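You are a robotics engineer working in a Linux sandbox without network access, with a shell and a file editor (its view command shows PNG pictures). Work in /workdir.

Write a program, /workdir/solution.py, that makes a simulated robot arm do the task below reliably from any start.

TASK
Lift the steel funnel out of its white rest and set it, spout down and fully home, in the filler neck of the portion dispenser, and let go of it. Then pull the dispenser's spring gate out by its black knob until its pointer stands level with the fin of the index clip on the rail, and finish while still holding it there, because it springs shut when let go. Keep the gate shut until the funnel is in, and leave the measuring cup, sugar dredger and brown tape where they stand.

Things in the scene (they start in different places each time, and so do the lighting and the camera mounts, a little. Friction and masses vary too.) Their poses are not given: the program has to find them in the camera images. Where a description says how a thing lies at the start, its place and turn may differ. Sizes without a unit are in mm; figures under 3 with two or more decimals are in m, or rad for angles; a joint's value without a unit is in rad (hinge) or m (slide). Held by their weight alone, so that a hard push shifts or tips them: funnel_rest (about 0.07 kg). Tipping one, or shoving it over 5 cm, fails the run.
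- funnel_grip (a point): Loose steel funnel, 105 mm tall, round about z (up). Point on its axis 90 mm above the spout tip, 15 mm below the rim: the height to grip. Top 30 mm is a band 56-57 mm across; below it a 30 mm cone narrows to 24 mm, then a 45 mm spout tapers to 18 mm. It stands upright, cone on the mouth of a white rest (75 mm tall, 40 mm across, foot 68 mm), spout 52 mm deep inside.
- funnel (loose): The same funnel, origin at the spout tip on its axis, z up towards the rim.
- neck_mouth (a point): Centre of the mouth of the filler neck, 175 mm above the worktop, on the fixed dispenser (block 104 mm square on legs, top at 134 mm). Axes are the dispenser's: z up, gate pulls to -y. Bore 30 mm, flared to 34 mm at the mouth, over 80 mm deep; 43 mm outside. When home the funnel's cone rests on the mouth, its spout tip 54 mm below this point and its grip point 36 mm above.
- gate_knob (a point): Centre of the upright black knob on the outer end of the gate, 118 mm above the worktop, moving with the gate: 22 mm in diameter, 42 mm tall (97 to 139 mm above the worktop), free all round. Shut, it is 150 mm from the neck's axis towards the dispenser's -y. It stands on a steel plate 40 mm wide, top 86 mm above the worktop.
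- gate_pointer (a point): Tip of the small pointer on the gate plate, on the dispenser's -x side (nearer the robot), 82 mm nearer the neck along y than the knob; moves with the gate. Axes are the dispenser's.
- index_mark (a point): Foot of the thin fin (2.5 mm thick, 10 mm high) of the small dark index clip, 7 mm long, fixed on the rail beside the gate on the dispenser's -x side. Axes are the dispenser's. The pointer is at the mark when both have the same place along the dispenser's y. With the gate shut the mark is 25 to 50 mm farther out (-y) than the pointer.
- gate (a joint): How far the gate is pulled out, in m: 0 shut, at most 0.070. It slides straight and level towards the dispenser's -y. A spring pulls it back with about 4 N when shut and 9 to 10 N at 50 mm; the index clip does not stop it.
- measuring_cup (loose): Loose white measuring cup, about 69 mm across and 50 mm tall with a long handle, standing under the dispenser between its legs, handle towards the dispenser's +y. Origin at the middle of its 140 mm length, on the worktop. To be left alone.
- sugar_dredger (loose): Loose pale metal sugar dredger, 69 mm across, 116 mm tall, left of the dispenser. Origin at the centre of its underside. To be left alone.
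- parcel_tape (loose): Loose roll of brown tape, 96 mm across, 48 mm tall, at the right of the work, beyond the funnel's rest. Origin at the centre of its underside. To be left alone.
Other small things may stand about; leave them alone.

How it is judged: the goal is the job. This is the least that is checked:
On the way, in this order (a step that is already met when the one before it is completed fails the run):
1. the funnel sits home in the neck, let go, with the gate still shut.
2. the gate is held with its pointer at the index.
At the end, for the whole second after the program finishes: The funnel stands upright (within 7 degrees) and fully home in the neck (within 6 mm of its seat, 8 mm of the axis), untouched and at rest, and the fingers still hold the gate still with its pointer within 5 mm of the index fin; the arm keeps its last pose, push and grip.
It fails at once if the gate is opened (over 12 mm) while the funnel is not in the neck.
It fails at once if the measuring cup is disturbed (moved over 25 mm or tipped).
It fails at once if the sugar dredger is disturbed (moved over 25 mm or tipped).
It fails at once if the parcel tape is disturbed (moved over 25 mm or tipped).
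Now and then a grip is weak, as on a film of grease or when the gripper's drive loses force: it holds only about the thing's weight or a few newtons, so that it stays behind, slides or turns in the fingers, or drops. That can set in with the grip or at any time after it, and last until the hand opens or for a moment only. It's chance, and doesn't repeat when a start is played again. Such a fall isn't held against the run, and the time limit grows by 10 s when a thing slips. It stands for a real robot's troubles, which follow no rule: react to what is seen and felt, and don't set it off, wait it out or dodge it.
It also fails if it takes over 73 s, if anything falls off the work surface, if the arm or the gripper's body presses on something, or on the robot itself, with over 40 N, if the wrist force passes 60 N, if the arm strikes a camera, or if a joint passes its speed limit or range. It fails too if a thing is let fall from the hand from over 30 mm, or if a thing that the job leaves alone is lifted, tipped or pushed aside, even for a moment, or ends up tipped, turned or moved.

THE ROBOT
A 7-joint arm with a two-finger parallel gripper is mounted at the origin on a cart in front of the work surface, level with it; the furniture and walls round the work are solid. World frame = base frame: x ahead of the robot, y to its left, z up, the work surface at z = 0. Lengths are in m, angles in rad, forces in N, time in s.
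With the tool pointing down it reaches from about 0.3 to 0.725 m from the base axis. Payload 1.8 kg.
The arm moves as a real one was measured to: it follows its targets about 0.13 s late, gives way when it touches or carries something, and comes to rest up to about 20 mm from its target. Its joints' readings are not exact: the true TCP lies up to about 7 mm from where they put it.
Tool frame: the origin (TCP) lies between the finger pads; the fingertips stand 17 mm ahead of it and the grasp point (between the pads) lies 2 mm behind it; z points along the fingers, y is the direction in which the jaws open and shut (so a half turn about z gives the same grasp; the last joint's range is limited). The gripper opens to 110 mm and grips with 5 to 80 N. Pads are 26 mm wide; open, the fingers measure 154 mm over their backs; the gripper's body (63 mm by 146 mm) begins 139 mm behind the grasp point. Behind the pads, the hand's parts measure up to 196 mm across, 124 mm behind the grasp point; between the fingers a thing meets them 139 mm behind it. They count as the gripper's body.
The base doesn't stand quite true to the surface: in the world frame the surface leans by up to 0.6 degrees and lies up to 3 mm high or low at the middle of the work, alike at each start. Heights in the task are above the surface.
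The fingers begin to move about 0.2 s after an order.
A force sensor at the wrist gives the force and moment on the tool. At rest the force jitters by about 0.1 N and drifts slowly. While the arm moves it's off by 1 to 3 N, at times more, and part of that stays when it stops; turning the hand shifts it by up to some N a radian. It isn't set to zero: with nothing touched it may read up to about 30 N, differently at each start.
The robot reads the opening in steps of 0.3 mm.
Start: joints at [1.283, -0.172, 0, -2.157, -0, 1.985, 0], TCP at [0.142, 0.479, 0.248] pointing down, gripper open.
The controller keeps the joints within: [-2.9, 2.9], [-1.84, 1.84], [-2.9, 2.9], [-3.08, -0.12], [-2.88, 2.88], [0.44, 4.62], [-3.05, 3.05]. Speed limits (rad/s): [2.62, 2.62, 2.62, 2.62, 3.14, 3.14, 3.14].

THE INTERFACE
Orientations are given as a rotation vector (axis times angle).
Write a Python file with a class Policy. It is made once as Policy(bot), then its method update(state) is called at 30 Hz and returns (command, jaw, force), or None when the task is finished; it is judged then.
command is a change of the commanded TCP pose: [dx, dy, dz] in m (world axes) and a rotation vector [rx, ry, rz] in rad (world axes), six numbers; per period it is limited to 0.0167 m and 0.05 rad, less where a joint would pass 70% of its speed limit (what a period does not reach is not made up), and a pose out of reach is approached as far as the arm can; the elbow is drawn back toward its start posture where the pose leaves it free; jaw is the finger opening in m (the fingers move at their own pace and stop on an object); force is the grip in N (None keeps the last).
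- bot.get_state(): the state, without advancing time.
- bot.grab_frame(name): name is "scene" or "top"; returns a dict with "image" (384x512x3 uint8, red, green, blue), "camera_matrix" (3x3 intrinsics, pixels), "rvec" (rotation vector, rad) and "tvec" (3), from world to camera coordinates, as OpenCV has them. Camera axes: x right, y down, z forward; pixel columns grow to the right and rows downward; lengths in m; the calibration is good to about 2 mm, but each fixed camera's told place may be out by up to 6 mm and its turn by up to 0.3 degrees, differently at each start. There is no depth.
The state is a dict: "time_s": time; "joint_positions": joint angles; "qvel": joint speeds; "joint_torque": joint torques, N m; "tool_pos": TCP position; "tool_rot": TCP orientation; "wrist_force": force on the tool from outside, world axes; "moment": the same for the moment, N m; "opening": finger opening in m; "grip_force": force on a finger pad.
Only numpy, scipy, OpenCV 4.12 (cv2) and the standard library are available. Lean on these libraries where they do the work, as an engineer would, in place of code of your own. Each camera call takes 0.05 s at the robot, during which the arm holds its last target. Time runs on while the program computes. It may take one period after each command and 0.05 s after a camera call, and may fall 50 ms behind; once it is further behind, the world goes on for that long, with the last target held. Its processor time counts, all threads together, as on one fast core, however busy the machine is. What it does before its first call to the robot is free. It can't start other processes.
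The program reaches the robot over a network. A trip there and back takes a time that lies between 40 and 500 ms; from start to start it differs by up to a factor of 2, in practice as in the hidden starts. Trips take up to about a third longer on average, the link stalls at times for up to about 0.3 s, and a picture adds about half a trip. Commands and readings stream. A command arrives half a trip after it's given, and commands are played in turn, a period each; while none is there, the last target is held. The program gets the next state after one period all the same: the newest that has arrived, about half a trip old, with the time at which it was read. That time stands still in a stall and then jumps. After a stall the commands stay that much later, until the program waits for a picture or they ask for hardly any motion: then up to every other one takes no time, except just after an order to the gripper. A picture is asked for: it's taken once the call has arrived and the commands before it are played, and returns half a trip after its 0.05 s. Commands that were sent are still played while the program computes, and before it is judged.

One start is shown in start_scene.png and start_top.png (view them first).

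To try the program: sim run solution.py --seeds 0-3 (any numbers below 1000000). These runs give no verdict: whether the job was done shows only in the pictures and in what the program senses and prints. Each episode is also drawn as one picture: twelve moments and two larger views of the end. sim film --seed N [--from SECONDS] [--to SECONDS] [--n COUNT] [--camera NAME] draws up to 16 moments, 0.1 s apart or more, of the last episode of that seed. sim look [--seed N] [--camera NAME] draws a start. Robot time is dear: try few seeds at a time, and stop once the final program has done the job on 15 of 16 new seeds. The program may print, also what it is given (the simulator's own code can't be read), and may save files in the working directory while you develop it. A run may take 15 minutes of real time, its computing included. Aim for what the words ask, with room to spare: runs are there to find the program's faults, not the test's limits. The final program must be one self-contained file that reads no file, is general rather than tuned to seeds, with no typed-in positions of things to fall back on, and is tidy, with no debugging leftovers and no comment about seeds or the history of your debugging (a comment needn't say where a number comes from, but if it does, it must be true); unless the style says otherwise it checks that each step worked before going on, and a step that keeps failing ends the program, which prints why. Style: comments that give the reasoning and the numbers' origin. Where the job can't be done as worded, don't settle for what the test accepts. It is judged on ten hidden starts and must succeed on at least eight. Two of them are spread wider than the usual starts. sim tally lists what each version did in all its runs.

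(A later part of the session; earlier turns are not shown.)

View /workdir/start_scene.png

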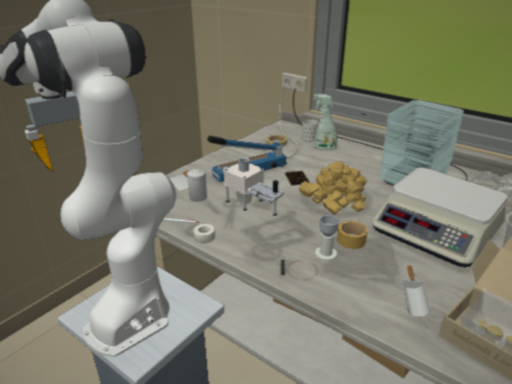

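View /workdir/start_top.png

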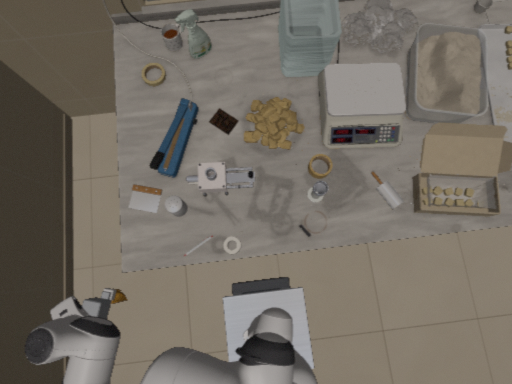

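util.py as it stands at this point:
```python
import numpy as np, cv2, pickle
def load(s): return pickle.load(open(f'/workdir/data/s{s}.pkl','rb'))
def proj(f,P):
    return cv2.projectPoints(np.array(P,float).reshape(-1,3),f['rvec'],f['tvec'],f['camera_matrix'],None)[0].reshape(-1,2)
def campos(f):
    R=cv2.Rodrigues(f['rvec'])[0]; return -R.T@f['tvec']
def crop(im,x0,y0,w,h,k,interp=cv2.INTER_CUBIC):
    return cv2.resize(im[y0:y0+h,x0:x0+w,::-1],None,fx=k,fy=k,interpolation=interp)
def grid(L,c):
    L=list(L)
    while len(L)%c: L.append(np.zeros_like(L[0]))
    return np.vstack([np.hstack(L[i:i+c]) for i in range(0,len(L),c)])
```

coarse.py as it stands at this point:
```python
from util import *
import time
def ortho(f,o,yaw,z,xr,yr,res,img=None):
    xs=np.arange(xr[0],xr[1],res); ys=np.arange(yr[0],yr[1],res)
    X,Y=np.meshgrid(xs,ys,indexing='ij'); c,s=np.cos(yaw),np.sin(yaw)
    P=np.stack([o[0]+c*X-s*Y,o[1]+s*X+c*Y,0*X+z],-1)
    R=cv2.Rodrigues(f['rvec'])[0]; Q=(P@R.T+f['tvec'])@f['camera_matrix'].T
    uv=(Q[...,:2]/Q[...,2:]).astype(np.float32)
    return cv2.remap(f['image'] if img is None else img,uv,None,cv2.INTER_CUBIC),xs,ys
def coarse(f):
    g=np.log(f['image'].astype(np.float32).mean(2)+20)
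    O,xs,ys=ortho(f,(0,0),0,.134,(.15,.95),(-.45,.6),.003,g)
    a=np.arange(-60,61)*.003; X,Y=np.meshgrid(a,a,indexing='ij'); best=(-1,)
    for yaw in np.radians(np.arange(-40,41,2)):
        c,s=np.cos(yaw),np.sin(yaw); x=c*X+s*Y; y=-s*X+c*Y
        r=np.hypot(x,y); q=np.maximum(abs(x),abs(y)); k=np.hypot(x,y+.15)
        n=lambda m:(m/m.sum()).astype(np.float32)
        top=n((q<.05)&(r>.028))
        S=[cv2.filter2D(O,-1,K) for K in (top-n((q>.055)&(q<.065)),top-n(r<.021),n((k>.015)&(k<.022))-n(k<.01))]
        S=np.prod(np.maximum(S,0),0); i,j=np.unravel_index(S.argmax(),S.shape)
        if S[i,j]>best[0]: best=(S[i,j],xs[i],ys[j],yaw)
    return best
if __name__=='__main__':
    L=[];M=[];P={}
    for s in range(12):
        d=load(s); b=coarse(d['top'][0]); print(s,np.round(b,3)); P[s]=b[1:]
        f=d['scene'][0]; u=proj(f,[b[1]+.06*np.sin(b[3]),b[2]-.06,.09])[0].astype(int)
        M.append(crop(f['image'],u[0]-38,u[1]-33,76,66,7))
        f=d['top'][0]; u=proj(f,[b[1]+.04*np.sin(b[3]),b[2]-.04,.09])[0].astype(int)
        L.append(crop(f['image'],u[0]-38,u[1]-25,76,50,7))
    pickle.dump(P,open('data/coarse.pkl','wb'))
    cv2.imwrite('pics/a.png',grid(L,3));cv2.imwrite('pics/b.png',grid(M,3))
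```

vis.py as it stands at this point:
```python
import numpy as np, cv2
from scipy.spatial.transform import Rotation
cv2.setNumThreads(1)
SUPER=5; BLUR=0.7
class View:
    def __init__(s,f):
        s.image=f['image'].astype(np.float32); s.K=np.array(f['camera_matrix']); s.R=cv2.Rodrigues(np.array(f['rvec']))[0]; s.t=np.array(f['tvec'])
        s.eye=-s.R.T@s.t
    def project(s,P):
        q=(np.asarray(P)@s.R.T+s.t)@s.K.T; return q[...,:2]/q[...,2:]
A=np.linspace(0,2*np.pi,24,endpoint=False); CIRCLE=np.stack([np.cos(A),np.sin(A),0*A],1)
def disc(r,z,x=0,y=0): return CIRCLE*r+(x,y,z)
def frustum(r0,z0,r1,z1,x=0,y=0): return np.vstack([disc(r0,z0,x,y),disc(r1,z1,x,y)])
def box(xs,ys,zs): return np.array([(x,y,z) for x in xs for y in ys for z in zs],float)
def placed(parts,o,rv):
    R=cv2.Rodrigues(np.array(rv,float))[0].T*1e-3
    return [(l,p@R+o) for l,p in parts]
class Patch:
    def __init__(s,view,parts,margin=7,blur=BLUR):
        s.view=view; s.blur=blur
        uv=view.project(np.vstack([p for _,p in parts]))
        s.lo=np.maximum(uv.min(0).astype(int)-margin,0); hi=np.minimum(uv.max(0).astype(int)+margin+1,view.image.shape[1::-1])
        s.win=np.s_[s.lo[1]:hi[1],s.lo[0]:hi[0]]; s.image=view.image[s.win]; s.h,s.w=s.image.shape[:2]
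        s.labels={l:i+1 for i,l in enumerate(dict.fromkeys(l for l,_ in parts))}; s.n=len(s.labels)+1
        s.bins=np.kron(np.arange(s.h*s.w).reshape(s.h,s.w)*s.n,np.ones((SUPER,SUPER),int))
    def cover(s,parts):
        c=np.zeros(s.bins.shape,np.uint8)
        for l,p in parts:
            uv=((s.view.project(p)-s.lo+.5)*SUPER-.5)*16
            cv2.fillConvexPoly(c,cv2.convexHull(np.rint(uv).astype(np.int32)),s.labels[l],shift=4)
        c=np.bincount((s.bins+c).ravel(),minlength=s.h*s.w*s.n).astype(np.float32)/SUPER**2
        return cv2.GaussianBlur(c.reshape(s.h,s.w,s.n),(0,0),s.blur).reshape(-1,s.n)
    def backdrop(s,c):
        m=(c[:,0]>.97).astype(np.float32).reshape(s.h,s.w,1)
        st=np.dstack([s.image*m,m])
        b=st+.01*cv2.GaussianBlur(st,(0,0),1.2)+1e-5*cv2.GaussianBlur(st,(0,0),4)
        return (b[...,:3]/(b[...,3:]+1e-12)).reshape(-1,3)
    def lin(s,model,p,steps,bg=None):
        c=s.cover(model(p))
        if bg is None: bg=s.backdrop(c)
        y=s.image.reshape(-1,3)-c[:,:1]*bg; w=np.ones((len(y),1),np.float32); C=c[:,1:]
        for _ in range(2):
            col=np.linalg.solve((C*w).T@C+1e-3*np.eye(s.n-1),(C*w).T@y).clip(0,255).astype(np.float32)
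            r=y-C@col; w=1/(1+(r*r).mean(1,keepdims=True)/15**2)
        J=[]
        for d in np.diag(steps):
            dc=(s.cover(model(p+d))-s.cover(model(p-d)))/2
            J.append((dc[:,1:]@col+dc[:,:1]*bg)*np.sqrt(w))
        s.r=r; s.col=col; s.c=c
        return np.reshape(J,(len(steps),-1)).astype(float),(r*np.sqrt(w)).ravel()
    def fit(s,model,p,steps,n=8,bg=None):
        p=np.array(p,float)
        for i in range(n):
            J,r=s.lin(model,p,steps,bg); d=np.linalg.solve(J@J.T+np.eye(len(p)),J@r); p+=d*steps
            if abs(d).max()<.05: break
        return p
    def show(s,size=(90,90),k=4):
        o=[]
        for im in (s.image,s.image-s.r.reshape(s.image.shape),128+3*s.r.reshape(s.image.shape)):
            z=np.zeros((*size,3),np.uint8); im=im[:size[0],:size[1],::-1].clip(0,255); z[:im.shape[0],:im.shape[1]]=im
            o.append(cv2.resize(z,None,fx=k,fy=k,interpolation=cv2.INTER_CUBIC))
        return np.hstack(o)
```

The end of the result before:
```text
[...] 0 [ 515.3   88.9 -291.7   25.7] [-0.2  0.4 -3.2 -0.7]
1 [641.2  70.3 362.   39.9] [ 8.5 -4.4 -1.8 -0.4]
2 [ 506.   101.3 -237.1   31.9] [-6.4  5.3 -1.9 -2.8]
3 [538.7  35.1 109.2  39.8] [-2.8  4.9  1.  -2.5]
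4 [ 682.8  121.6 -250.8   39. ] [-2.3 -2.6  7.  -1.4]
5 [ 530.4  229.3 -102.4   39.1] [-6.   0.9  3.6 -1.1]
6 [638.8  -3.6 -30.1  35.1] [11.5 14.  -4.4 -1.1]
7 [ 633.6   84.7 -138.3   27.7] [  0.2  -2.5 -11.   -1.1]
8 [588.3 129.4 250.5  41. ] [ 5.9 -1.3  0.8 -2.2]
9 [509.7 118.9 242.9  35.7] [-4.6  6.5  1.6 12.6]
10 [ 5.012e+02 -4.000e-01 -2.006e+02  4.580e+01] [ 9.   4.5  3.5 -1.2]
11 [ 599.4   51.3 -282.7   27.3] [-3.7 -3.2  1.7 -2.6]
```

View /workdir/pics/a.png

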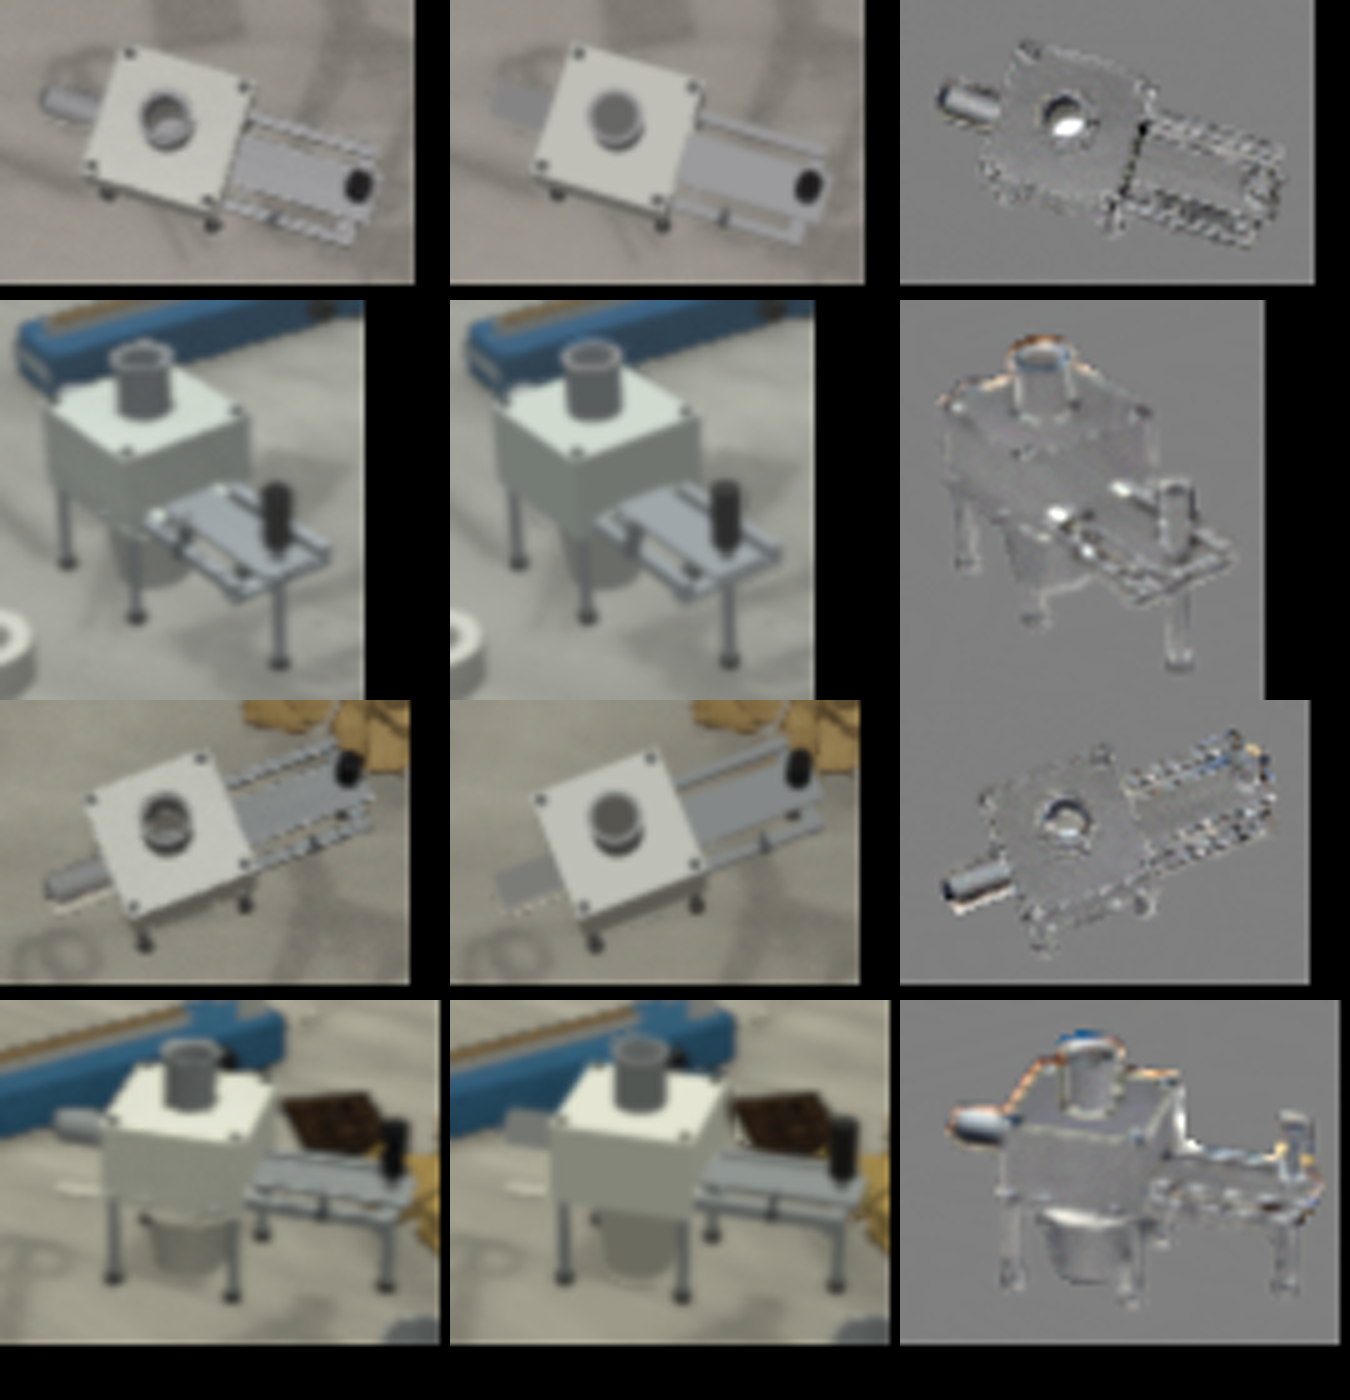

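```bash
cd /workdir; sed -i "s|s.image=f\['image'\].astype(np.float32);|s.image=(f['image'].astype(np.float32)/255)**2.2*255;|" vis.py
cat > fun.py <<'E'
from util import *; from vis import *; from coarse import ortho
def cf(d):
    a=np.arange(-16,17)*3; X,Y=np.meshgrid(a,a,indexing='ij'); r=np.hypot(X,Y); n=lambda m:(m/m.sum()).astype(np.float32)
    def sc(name,z,K):
        f=d[name][0]; O,xs,ys=ortho(f,(0,0),0,z,(.2,.85),(-.7,.5),.003,np.log(f['image'].astype(np.float32).mean(2)+20))
        return np.maximum(cv2.filter2D(O,-1,K),0),xs,ys
    near=(X*.87+Y*.5)<5
    A,xs,ys=sc('top',.12,n((r>33)&(r<42))-n(r<27))
    B=sc('scene',.004,n((r>23)&(r<33)&near)-n((r>38)&(r<47)&near))[0]
    C=sc('scene',.004,n((r>23)&(r<33)&near)-n((r<17)))[0]
    S=A*cv2.dilate(np.minimum(B,C),np.ones((11,11)))
    i,j=np.unravel_index(S.argmax(),S.shape); m=S[i,j]; S[max(i-15,0):i+15,max(j-15,0):j+15]=0
    return xs[i],ys[j],m,S.max()
if __name__=='__main__':
    L=[]
    for s in range(12):
        d=load(s); c=cf(d); print(s,np.round(c,3))
        for n in ('top','scene'):
            u=proj(d[n][0],[c[0],c[1],.065])[0].astype(int); L.append(crop(d[n][0]['image'],u[0]-18,u[1]-27,36,54,6))
    cv2.imwrite('pics/a.png',grid(L,8))
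E
python3 fun.py
cat > explore.py <<'E'
import numpy as np, pickle
from scipy.spatial.transform import Rotation as Ro
def down(yaw,tilt=0): return Ro.from_euler('ZY',[yaw,tilt])*Ro.from_rotvec([np.pi,0,0])
class Policy:
    def __init__(s,bot): s.bot=bot; s.g=s.run(); s.log=[]; s.shots=[]; s.jaw=.11; s.p=None
    def update(s,st):
        s.st=st
        if s.p is None: s.p=st['tool_pos'].copy(); s.R=Ro.from_rotvec(st['tool_rot'])
        c=next(s.g,None); s.log.append((st,s.p.copy(),s.R.as_rotvec()))
        if c is None: pickle.dump((s.log,s.shots),open('/workdir/data/ex.pkl','wb')); return None
        return c,s.jaw,20
    def move(s,p,R,T):
        n=int(T*30); u=np.linspace(0,1,n+1); u=np.diff(u**3*(10-15*u+6*u*u)); d=np.r_[np.array(p)-s.p,(R*s.R.inv()).as_rotvec()]
        for k in u: s.p=s.p+k*d[:3]; s.R=Ro.from_rotvec(k*d[3:])*s.R; yield k*d
    def wait(s,T):
        for _ in range(int(T*30)): yield np.zeros(6)
    def shot(s,T=1):
        yield from s.wait(T)
        s.shots.append(dict(state=s.st,scene=s.bot.grab_frame('scene'),top=s.bot.grab_frame('top')))
    def run(s):
        yield from s.move([.5,.1,.3],down(.6),2); yield from s.shot(1.5)
        yield from s.move([.45,-.3,.25],down(.45),2); yield from s.shot()
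        yield from s.move([.45,-.3,.17],down(.45),1); yield from s.shot()
        for d in ([.003,0,0],[.003,0,0],[0,.005,0],[0,-.005,0],[0,0,.005]):
            yield from s.move(s.p+d,s.R,.2); yield from s.wait(.8)
        s.jaw=.057; yield from s.shot()
        s.jaw=.11
        yield from s.move([.45,-.3,.18],down(-1.57,.5),2); yield from s.shot()
        yield from s.move([.52,.09,.28],down(-1.57,.5),2); yield from s.shot()
E
sim run explore.py --seeds 0; python3 -c "
from util import *
from scipy.spatial.transform import Rotation as Ro
np.set_printoptions(precision=1,suppress=True,linewidth=200)
log,sh=pickle.load(open('data/ex.pkl','rb'))
for st,p,r in log[::6]: print('%.2f'%st['time_s'],p*1e3,(st['tool_pos']-p)*1e3,np.degrees((Ro.from_rotvec(st['tool_rot'])*Ro.from_rotvec(r).inv()).as_rotvec()),st['wrist_force'],st['moment']*1e3,round(st['opening']*1e3))
cv2.imwrite('pics/b.png',grid([crop(s[n]['image'],150,70,240,220,2) for n in ('scene','top') for s in sh],3))
"
```

View /workdir/pics/a.png

View /workdir/pics/b.png

```text
0 [ 0.44  -0.316  0.059  0.049]
1 [ 0.482 -0.214  0.075  0.048]
2 [0.698 0.353 0.085 0.07 ]
3 [ 0.509 -0.214  0.085  0.057]
4 [ 0.569 -0.265  0.111  0.102]
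5 [ 0.47  -0.28   0.128  0.06 ]
6 [ 0.509 -0.298  0.076  0.051]
7 [ 0.38  -0.358  0.109  0.062]
8 [0.815 0.056 0.189 0.061]
9 [ 0.521 -0.22   0.098  0.071]
10 [ 0.578 -0.268  0.079  0.037]
11 [0.8   0.062 0.085 0.06 ]
seed 0: ran (24.77 s)
  peaks (forces smoothed over 0.04 s; joint_speed as a share of its limit): {'wrist_N': 1.86, 'joint_speed': 0.38}
seed 0 drawn, picture: /workdir/pics/film_13_0.png
1 run
0.00 [141.8 479.  247.7] [-0.  0. -0.] [-0.  0.  0.] [  7.5  14.7 -24.7] [ 377.1 -462.8 -164.3] 110
0.14 [146.6 474.  248.4] [-4.7  5.  -0.7] [ 0.  -0.   0.5] [  7.6  14.8 -24.7] [ 386.7 -466.  -167. ] 110
0.34 [167.4 451.9 251.4] [-25.   26.8  -3.9] [-0.   0.   2.7] [  6.7  15.2 -24.3] [ 423.  -405.6 -165. ] 110
0.53 [208.4 408.6 257.4] [-57.   65.4 -11.5] [-0.2  0.2  6. ] [  6.4  15.8 -26. ] [ 495.9 -330.7 -152.3] 110
0.72 [266.  347.6 265.8] [-87.2 105.6 -19.8] [-0.3  0.6  8.9] [  5.1  15.1 -25.2] [ 568.1 -306.  -157.4] 110
0.93 [332.1 277.7 275.5] [-96.3 121.9 -20.4] [-0.3  0.6 10.5] [  7.   15.  -26.7] [ 503.3 -412.6 -166.8] 110
1.14 [396.5 209.6 284.9] [-94.4 118.3 -17.6] [-0.   0.5 10.6] [  8.2  16.2 -24.3] [ 381.8 -464.3 -150.7] 110
1.33 [449.2 153.7 292.6] [-85.9 101.6 -17.5] [0.7 0.2 9.5] [  6.4  14.6 -25.4] [ 220.1 -481.6 -153.8] 110
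1.54 [483.6 117.4 297.6] [-66.5  67.4 -13.3] [ 1.8 -0.3  6.5] [  7.9  15.  -24.7] [  71.1 -451.1 -148.1] 110
1.73 [498.2 101.9 299.7] [-42.1  35.3  -6.2] [ 1.7 -1.   3.6] [  9.5  14.2 -24.8] [  60.5 -416.3 -136.5] 110
1.95 [500. 100. 300.] [-11.4   2.8  -3.2] [ 0.1 -1.3  0.7] [ 10.1  13.5 -24.9] [ 169.5 -412.6 -122.1] 110
2.14 [500. 100. 300.] [-0.5 -4.9 -4.7] [-0.5 -1.  -0.3] [  8.5  14.3 -24.8] [ 251.8 -395.5 -110.6] 110
2.33 [500. 100. 300.] [ 0.6 -3.8 -4.9] [-0.7 -0.9 -0.4] [  8.4  14.6 -24.7] [ 346.2 -358.9 -108.1] 110
2.55 [500. 100. 300.] [-0.2 -2.9 -3.8] [-0.7 -0.9 -0.4] [  8.3  14.2 -24.8] [ 331.3 -326.8 -114.3] 110
2.75 [500. 100. 300.] [-0.3 -3.5 -3. ] [-0.7 -0.9 -0.4] [  8.4  14.3 -25. ] [ 297.8 -333.2 -110.3] 110
2.95 [500. 100. 300.] [-0.4 -3.6 -2.8] [-0.7 -0.9 -0.4] [  8.4  14.2 -24.8] [ 320.3 -337.1  -96.6] 110
3.15 [500. 100. 300.] [-0.5 -3.7 -3. ] [-0.8 -0.9 -0.4] [  8.5  14.2 -25. ] [ 334.7 -319.  -116.7] 110
3.34 [500. 100. 300.] [-0.5 -3.7 -3.2] [-0.8 -0.9 -0.4] [  8.4  14.1 -24.8] [ 340.2 -337.3 -119.5] 110
4.03 [499.9  98.9 299.9] [-0.5 -3.  -3.2] [-0.9 -0.9 -0.4] [  8.3  14.3 -24.8] [ 331.9 -331.2 -101.5] 110
4.23 [498.2  85.8 298.2] [ 1.2  9.9 -1.5] [-0.9 -0.9 -0.1] [  8.4  14.3 -24.7] [ 359.4 -334.4 -114.4] 110
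4.43 [493.9  51.3 293.9] [ 6.3 39.2  2.9] [-0.9 -0.8  0.5] [  7.8  15.3 -24.7] [ 441.  -336.  -122.8] 110
4.63 [486.9  -4.6 286.9] [15.  73.4  8.1] [-1.  -0.5  1.2] [  9.2  15.6 -24.6] [ 480.7 -375.3 -110.3] 110
4.83 [478.1 -75.1 278.1] [ 21.3 101.4   8.9] [-0.9  0.5  1.7] [  9.2  15.4 -25.9] [ 456.4 -463.7 -104.8] 110
5.03 [ 468.8 -149.4  268.8] [ 21.4 108.4   9.3] [-0.   1.3  1.6] [  9.3  14.2 -25.7] [ 352.4 -466.  -111.5] 110
5.23 [ 460.5 -216.   260.5] [17.7 99.7 10. ] [0.5 0.9 1.3] [  9.5  12.1 -25.3] [ 176.6 -483.7 -124.9] 110
5.42 [ 454.3 -265.3  254.3] [ 9.3 85.3 11.3] [0.9 0.1 1.1] [  7.8  14.5 -26. ] [ 122.6 -368.3 -108.7] 110
5.62 [ 451.  -292.3  251. ] [-2.8 52.6  6. ] [ 0.5 -0.2  0.6] [  7.2  13.6 -24.7] [ 135.3 -293.9 -103.9] 110
5.83 [ 450.  -299.9  250. ] [-8.9 19.9  0.6] [-0.3  0.3  0.1] [  8.7  12.5 -25. ] [ 160.6 -348.8 -111.7] 110
6.03 [ 450. -300.  250.] [-9.1  3.1 -2.8] [-0.5  0.7 -0.3] [  8.4  13.6 -24.3] [ 191.1 -384.1 -112.9] 110
6.23 [ 450. -300.  250.] [-6.9  0.6 -3.5] [-0.6  0.8 -0.3] [  8.3  13.8 -24.7] [ 255.5 -410.4 -109.9] 110
6.43 [ 450. -300.  250.] [-5.8  1.9 -2.8] [-0.7  0.8 -0.2] [  8.4  14.2 -24.8] [ 311.6 -405.2 -122.3] 110
6.61 [ 450. -300.  250.] [-5.9  1.6 -2.5] [-0.7  0.7 -0.3] [  8.4  14.1 -24.8] [ 298.7 -385.7  -98.2] 110
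6.83 [ 450. -300.  250.] [-6.1  1.3 -2.1] [-0.8  0.7 -0.3] [  8.5  14.2 -24.7] [ 297.1 -382.9  -96.3] 110
7.49 [ 450.  -300.   248.5] [-6.2  1.2 -0.6] [-0.8  0.7 -0.3] [  8.4  14.2 -24.8] [ 312.  -385.8 -124.4] 110
7.69 [ 450.  -300.   233.2] [-6.2  1.3 14.6] [-0.8  0.7 -0.3] [  8.5  14.3 -24.6] [ 305.2 -388.2 -116.1] 110
7.89 [ 450. -300.  205.] [-5.1  0.7 39.4] [-0.8  0.8 -0.3] [  8.8  14.6 -23.4] [ 292.3 -392.4 -107.3] 110
8.07 [ 450.  -300.   179.7] [-2.3 -1.1 47.5] [-0.8  0.7 -0.3] [  8.5  15.  -24.2] [ 288.3 -414.7 -121. ] 110
8.29 [ 450.  -300.   170.2] [-2.2 -1.4 22.9] [-0.8  1.  -0.3] [  9.5  14.  -25.6] [ 288.2 -413.7 -110.4] 110
8.48 [ 450. -300.  170.] [-3.2 -1.2  1.5] [-0.7  1.3 -0.3] [  8.2  13.8 -25.1] [ 298.  -424.  -119.8] 110
8.69 [ 450. -300.  170.] [-3.2 -1.4 -2.8] [-0.7  1.4 -0.3] [  8.5  13.9 -25. ] [ 283.5 -442.2 -127.2] 110
8.88 [ 450. -300.  170.] [-3.  -1.7 -2.8] [-0.7  1.3 -0.3] [  8.4  14.1 -24.9] [ 276.9 -435.4 -123. ] 110
9.07 [ 450. -300.  170.] [-2.9 -1.6 -2.8] [-0.7  1.3 -0.3] [  8.4  14.  -24.6] [ 284.9 -413.9 -110.8] 110
9.29 [ 450. -300.  170.] [-2.8 -1.5 -2.8] [-0.6  1.3 -0.3] [  8.5  14.  -24.7] [ 278.1 -418.4  -94.5] 110
9.94 [ 452.4 -300.   170. ] [-5.2 -1.5 -2.9] [-0.6  1.3 -0.3] [  8.5  14.  -24.8] [ 278.5 -423.9 -116.4] 110
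10.14 [ 453. -300.  170.] [-5.4 -1.2 -2.9] [-0.6  1.2 -0.2] [  8.5  14.2 -24.8] [ 277.2 -402.3 -128.9] 110
10.32 [ 453. -300.  170.] [-4.5 -0.4 -2.8] [-0.6  1.2 -0.1] [  8.5  13.9 -24.7] [ 286.7 -404.7 -116.9] 110
10.53 [ 453. -300.  170.] [-4.4 -0.2 -2.8] [-0.6  1.2 -0.1] [  8.5  14.  -24.6] [ 285.1 -412.2 -116.8] 110
10.73 [ 453. -300.  170.] [-4.5 -0.3 -2.9] [-0.6  1.2 -0.1] [  8.5  14.  -24.7] [ 281.5 -412.6 -115.3] 110
10.94 [ 455.4 -300.   170. ] [-6.8 -0.3 -2.9] [-0.6  1.2 -0.1] [  8.5  14.  -24.6] [ 275.1 -409.7 -121.5] 110
11.12 [ 456. -300.  170.] [-7.2 -0.1 -2.9] [-0.6  1.1 -0.1] [  8.2  13.8 -24.7] [ 268.2 -410.7 -106.6] 110
11.34 [ 456. -300.  170.] [-6.2  0.8 -2.8] [-0.6  1.1  0. ] [  8.3  14.2 -24.9] [ 293.6 -410.7 -108.1] 110
11.53 [ 456. -300.  170.] [-6.   1.  -2.8] [-0.6  1.1  0.1] [  8.3  14.  -24.7] [ 289.6 -390.2 -104.8] 110
11.74 [ 456. -300.  170.] [-6.1  0.8 -2.8] [-0.6  1.1  0. ] [  8.4  14.  -24.8] [ 276.4 -407.  -112.6] 110
11.94 [ 456. -296.  170.] [-6.1 -3.1 -2.8] [-0.6  1.1  0. ] [  8.5  14.2 -24.8] [ 278.9 -390.6 -116.1] 110
12.14 [ 456. -295.  170.] [-5.8 -3.6 -2.8] [-0.6  1.1  0.1] [  8.5  13.7 -24.9] [ 257.2 -376.6 -109.8] 110
12.34 [ 456. -295.  170.] [-4.  -0.9 -2.8] [-0.6  1.   0.4] [  8.5  14.5 -24.6] [ 305.6 -438.  -118.9] 110
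12.54 [ 456. -295.  170.] [-3.7 -0.5 -2.8] [-0.6  1.   0.5] [  8.4  14.3 -24.6] [ 294.5 -412.4 -113.4] 110
12.74 [ 456. -295.  170.] [-4.  -0.9 -2.8] [-0.6  1.   0.4] [  8.4  14.  -24.6] [ 283.9 -420.9 -105.4] 110
12.94 [ 456. -299.  170.] [-4.   3.  -2.8] [-0.6  1.   0.4] [  8.5  14.1 -24.8] [ 295.  -428.9  -98.1] 110
13.12 [ 456. -300.  170.] [-4.1  3.9 -2.8] [-0.6  1.   0.4] [  8.5  14.5 -24.6] [ 320.4 -427.1 -101.4] 110
13.33 [ 456. -300.  170.] [-6.   1.1 -2.8] [-0.6  1.   0.1] [  8.3  13.9 -24.8] [ 252.5 -383.  -106.1] 110
13.53 [ 456. -300.  170.] [-6.3  0.6 -2.8] [-0.6  1.  -0. ] [  8.2  14.4 -24.9] [ 284.8 -410.   -99.4] 110
13.74 [ 456. -300.  170.] [-6.   1.1 -2.9] [-0.6  1.   0.1] [  8.4  14.1 -24.8] [ 269.7 -403.1 -115.5] 110
13.94 [ 456. -300.  174.] [-5.9  1.1 -6.8] [-0.5  1.   0.1] [  8.3  14.1 -24.8] [ 283.6 -402.   -99.2] 110
14.13 [ 456. -300.  175.] [-5.8  0.9 -7.6] [-0.6  1.   0. ] [  8.3  14.3 -25. ] [ 319.7 -388.7 -131.6] 110
14.34 [ 456. -300.  175.] [-3.7 -0.4 -5.3] [-0.7  0.7  0. ] [  8.5  14.1 -24.6] [ 271.5 -407.5 -104.7] 110
14.54 [ 456. -300.  175.] [-3.2 -0.7 -4.7] [-0.8  0.7  0. ] [  8.5  14.  -24.8] [ 296.9 -385.4 -111.6] 110
14.72 [ 456. -300.  175.] [-3.2 -0.7 -4.7] [-0.8  0.7  0. ] [  8.4  14.  -24.8] [ 283.4 -390.7 -115.4] 110
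14.94 [ 456. -300.  175.] [-3.2 -0.7 -4.7] [-0.8  0.7  0. ] [  8.4  13.9 -24.8] [ 300.5 -397.9  -95.4] 110
15.14 [ 456. -300.  175.] [-3.2 -0.7 -4.7] [-0.7  0.7  0. ] [  8.4  14.1 -24.8] [ 291.2 -382.7 -109.1] 110
15.32 [ 456. -300.  175.] [-3.2 -0.7 -4.7] [-0.7  0.7  0. ] [  8.4  14.  -24.8] [ 291.6 -398.  -114.5] 67
15.53 [ 456. -300.  175.] [-3.2 -0.7 -4.8] [-0.7  0.7  0. ] [  8.4  14.  -24.8] [ 284.6 -396.  -113.4] 57
15.74 [ 456. -300.  175.] [-3.2 -0.7 -4.7] [-0.7  0.7  0. ] [  8.5  14.  -24.8] [ 294.7 -391.4 -108.9] 57
16.37 [ 456. -300.  175.] [-3.1 -0.7 -4.7] [-0.8  0.6  0.3] [  8.5  14.  -24.7] [ 305.7 -382.1 -121. ] 57
16.55 [ 455.8 -300.   175.2] [-3.  -0.7 -4.9] [-1.4 -0.3  4.1] [  8.4  14.1 -24.7] [ 281.6 -379.9 -117.9] 57
16.77 [ 455.3 -300.   175.6] [-2.5 -1.2 -5. ] [-2.9 -2.8 13.5] [  8.2  14.1 -24.9] [ 275.7 -415.8  -94.7] 105
16.98 [ 454.4 -300.   176.3] [-5.   0.1 -3.2] [-4.6 -5.6 23.8] [  7.8  14.1 -24.7] [ 254.  -402.9 -101.6] 110
17.18 [ 453.4 -300.   177.2] [-6.7  3.4 -1.5] [-6.  -7.8 32.2] [  8.4  14.2 -24. ] [ 136.8 -501.3 -129.7] 110
17.38 [ 452.3 -300.   178.1] [-5.7  5.2 -2. ] [-6.8 -9.2 37.7] [  8.7  13.3 -25.8] [ -97.2 -607.1 -119.5] 110
17.55 [ 451.3 -300.   179. ] [-4.8  4.  -4. ] [ -7.4 -10.4  42.1] [  8.8  14.  -26.3] [-340.1 -644.7 -115.7] 110
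17.77 [ 450.5 -300.   179.6] [-4.4  2.4 -5.7] [-6.8 -9.4 38.2] [  8.1  12.6 -25.7] [-596.4 -578.9  -79.6] 110
17.98 [ 450.1 -300.   179.9] [-4.1  1.  -6.2] [-5.4 -7.1 29.2] [  7.5  13.1 -24.6] [-811.3 -463.   -76.4] 110
18.18 [ 450. -300.  180.] [-4.5 -1.  -6.6] [-3.9 -4.5 19.2] [  7.  11. -26.] [-944.5 -345.7  -24.4] 110
18.38 [ 450. -300.  180.] [-5.2 -1.9 -6. ] [-3.1 -3.  13.8] [  7.8  12.3 -24.6] [-971.2 -282.6  -22.4] 110
18.57 [ 450. -300.  180.] [-5.5 -2.3 -5.7] [-3.  -2.5 12.2] [  7.4  12.2 -25.1] [-969.4 -294.3  -27. ] 110
18.78 [ 450. -300.  180.] [-4.4 -0.9 -5.5] [-2.8 -2.5 12. ] [  7.7  12.3 -25. ] [-978.7 -302.6  -27.4] 110
18.97 [ 450. -300.  180.] [-3.8 -0.1 -5.4] [-2.7 -2.6 11.9] [  7.7  12.1 -25.5] [-977.8 -293.1  -29.4] 110
19.18 [ 450. -300.  180.] [-3.4  0.5 -5.1] [-2.5 -2.7 11.8] [  7.6  12.2 -25.2] [-997.9 -268.   -20.1] 110
19.91 [ 450.2 -299.   180.3] [-2.5  0.7 -4.9] [-2.2 -3.  11.6] [  7.7  12.2 -25.3] [-1012.2  -253.9     0.4] 110
20.11 [ 452.5 -286.2  183.5] [ -4.6 -11.8  -8.1] [-2.2 -3.  11.6] [  7.9  11.8 -25.3] [-1028.1  -261.1   -12.2] 110
20.29 [ 458.5 -252.5  192.2] [ -8.4 -42.3 -16.5] [-2.  -2.9 11.6] [  7.2  11.7 -25.1] [-1072.   -218.      9.3] 110
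20.51 [ 468.3 -198.   206.2] [ -9.4 -79.7 -27.7] [-1.6 -2.6 11.7] [  6.7  10.4 -26.1] [-1221.5  -294.1    -3.4] 110
20.70 [ 480.6 -129.3  223.8] [ -12.1 -108.1  -33.9] [-1.  -2.1 12. ] [  8.5  10.6 -27.3] [-1228.   -277.4    -0.5] 110
20.91 [493.6 -56.8 242.4] [  -9.5 -111.8  -31.8] [-0.9 -2.  12.2] [  7.9  10.5 -26.7] [-1145.7  -347.8   -25.9] 110
21.11 [505.3   8.1 259. ] [ -8.2 -99.6 -27.4] [-1.2 -2.  12.4] [ 10.5  12.7 -24. ] [-1005.9  -352.9   -44.8] 110
21.31 [513.9  56.2 271.3] [ -7.6 -75.2 -21.5] [-1.5 -2.  12.5] [  7.2  13.  -25.8] [-939.3 -341.9  -50.5] 110
21.51 [518.7  82.5 278.1] [ -5.5 -44.8 -14.6] [-1.8 -2.  12.5] [  6.9  13.5 -26. ] [-875.5 -334.1  -47.7] 110
21.70 [520.   89.9 280. ] [ -3.  -18.5  -9.7] [-2.  -2.  12.4] [  7.3  12.7 -24.9] [-861.2 -339.6  -49.1] 110
21.91 [520.  90. 280.] [-1.6 -4.2 -8.2] [-2.1 -1.9 12.3] [  7.8  12.5 -24.6] [-952.9 -329.1  -48.4] 110
22.10 [520.  90. 280.] [-1.3 -2.7 -8.1] [-2.2 -1.9 12.3] [  7.6  12.1 -25. ] [-985.8 -327.2  -31.8] 110
22.15 [520.  90. 280.] [-1.2 -3.2 -8.1] [-2.1 -1.9 12.2] [  7.6  12.2 -25.6] [-1001.7  -336.1   -29.8] 110
22.51 [520.  90. 280.] [-1.  -4.3 -7.9] [-2.1 -1.9 12.1] [  7.6  12.3 -25.2] [-998.4 -324.4  -22.8] 110
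22.71 [520.  90. 280.] [-1.  -4.  -7.8] [-2.1 -1.9 12.1] [  7.8  12.2 -25.3] [-1007.8  -315.5   -47.8] 110
```

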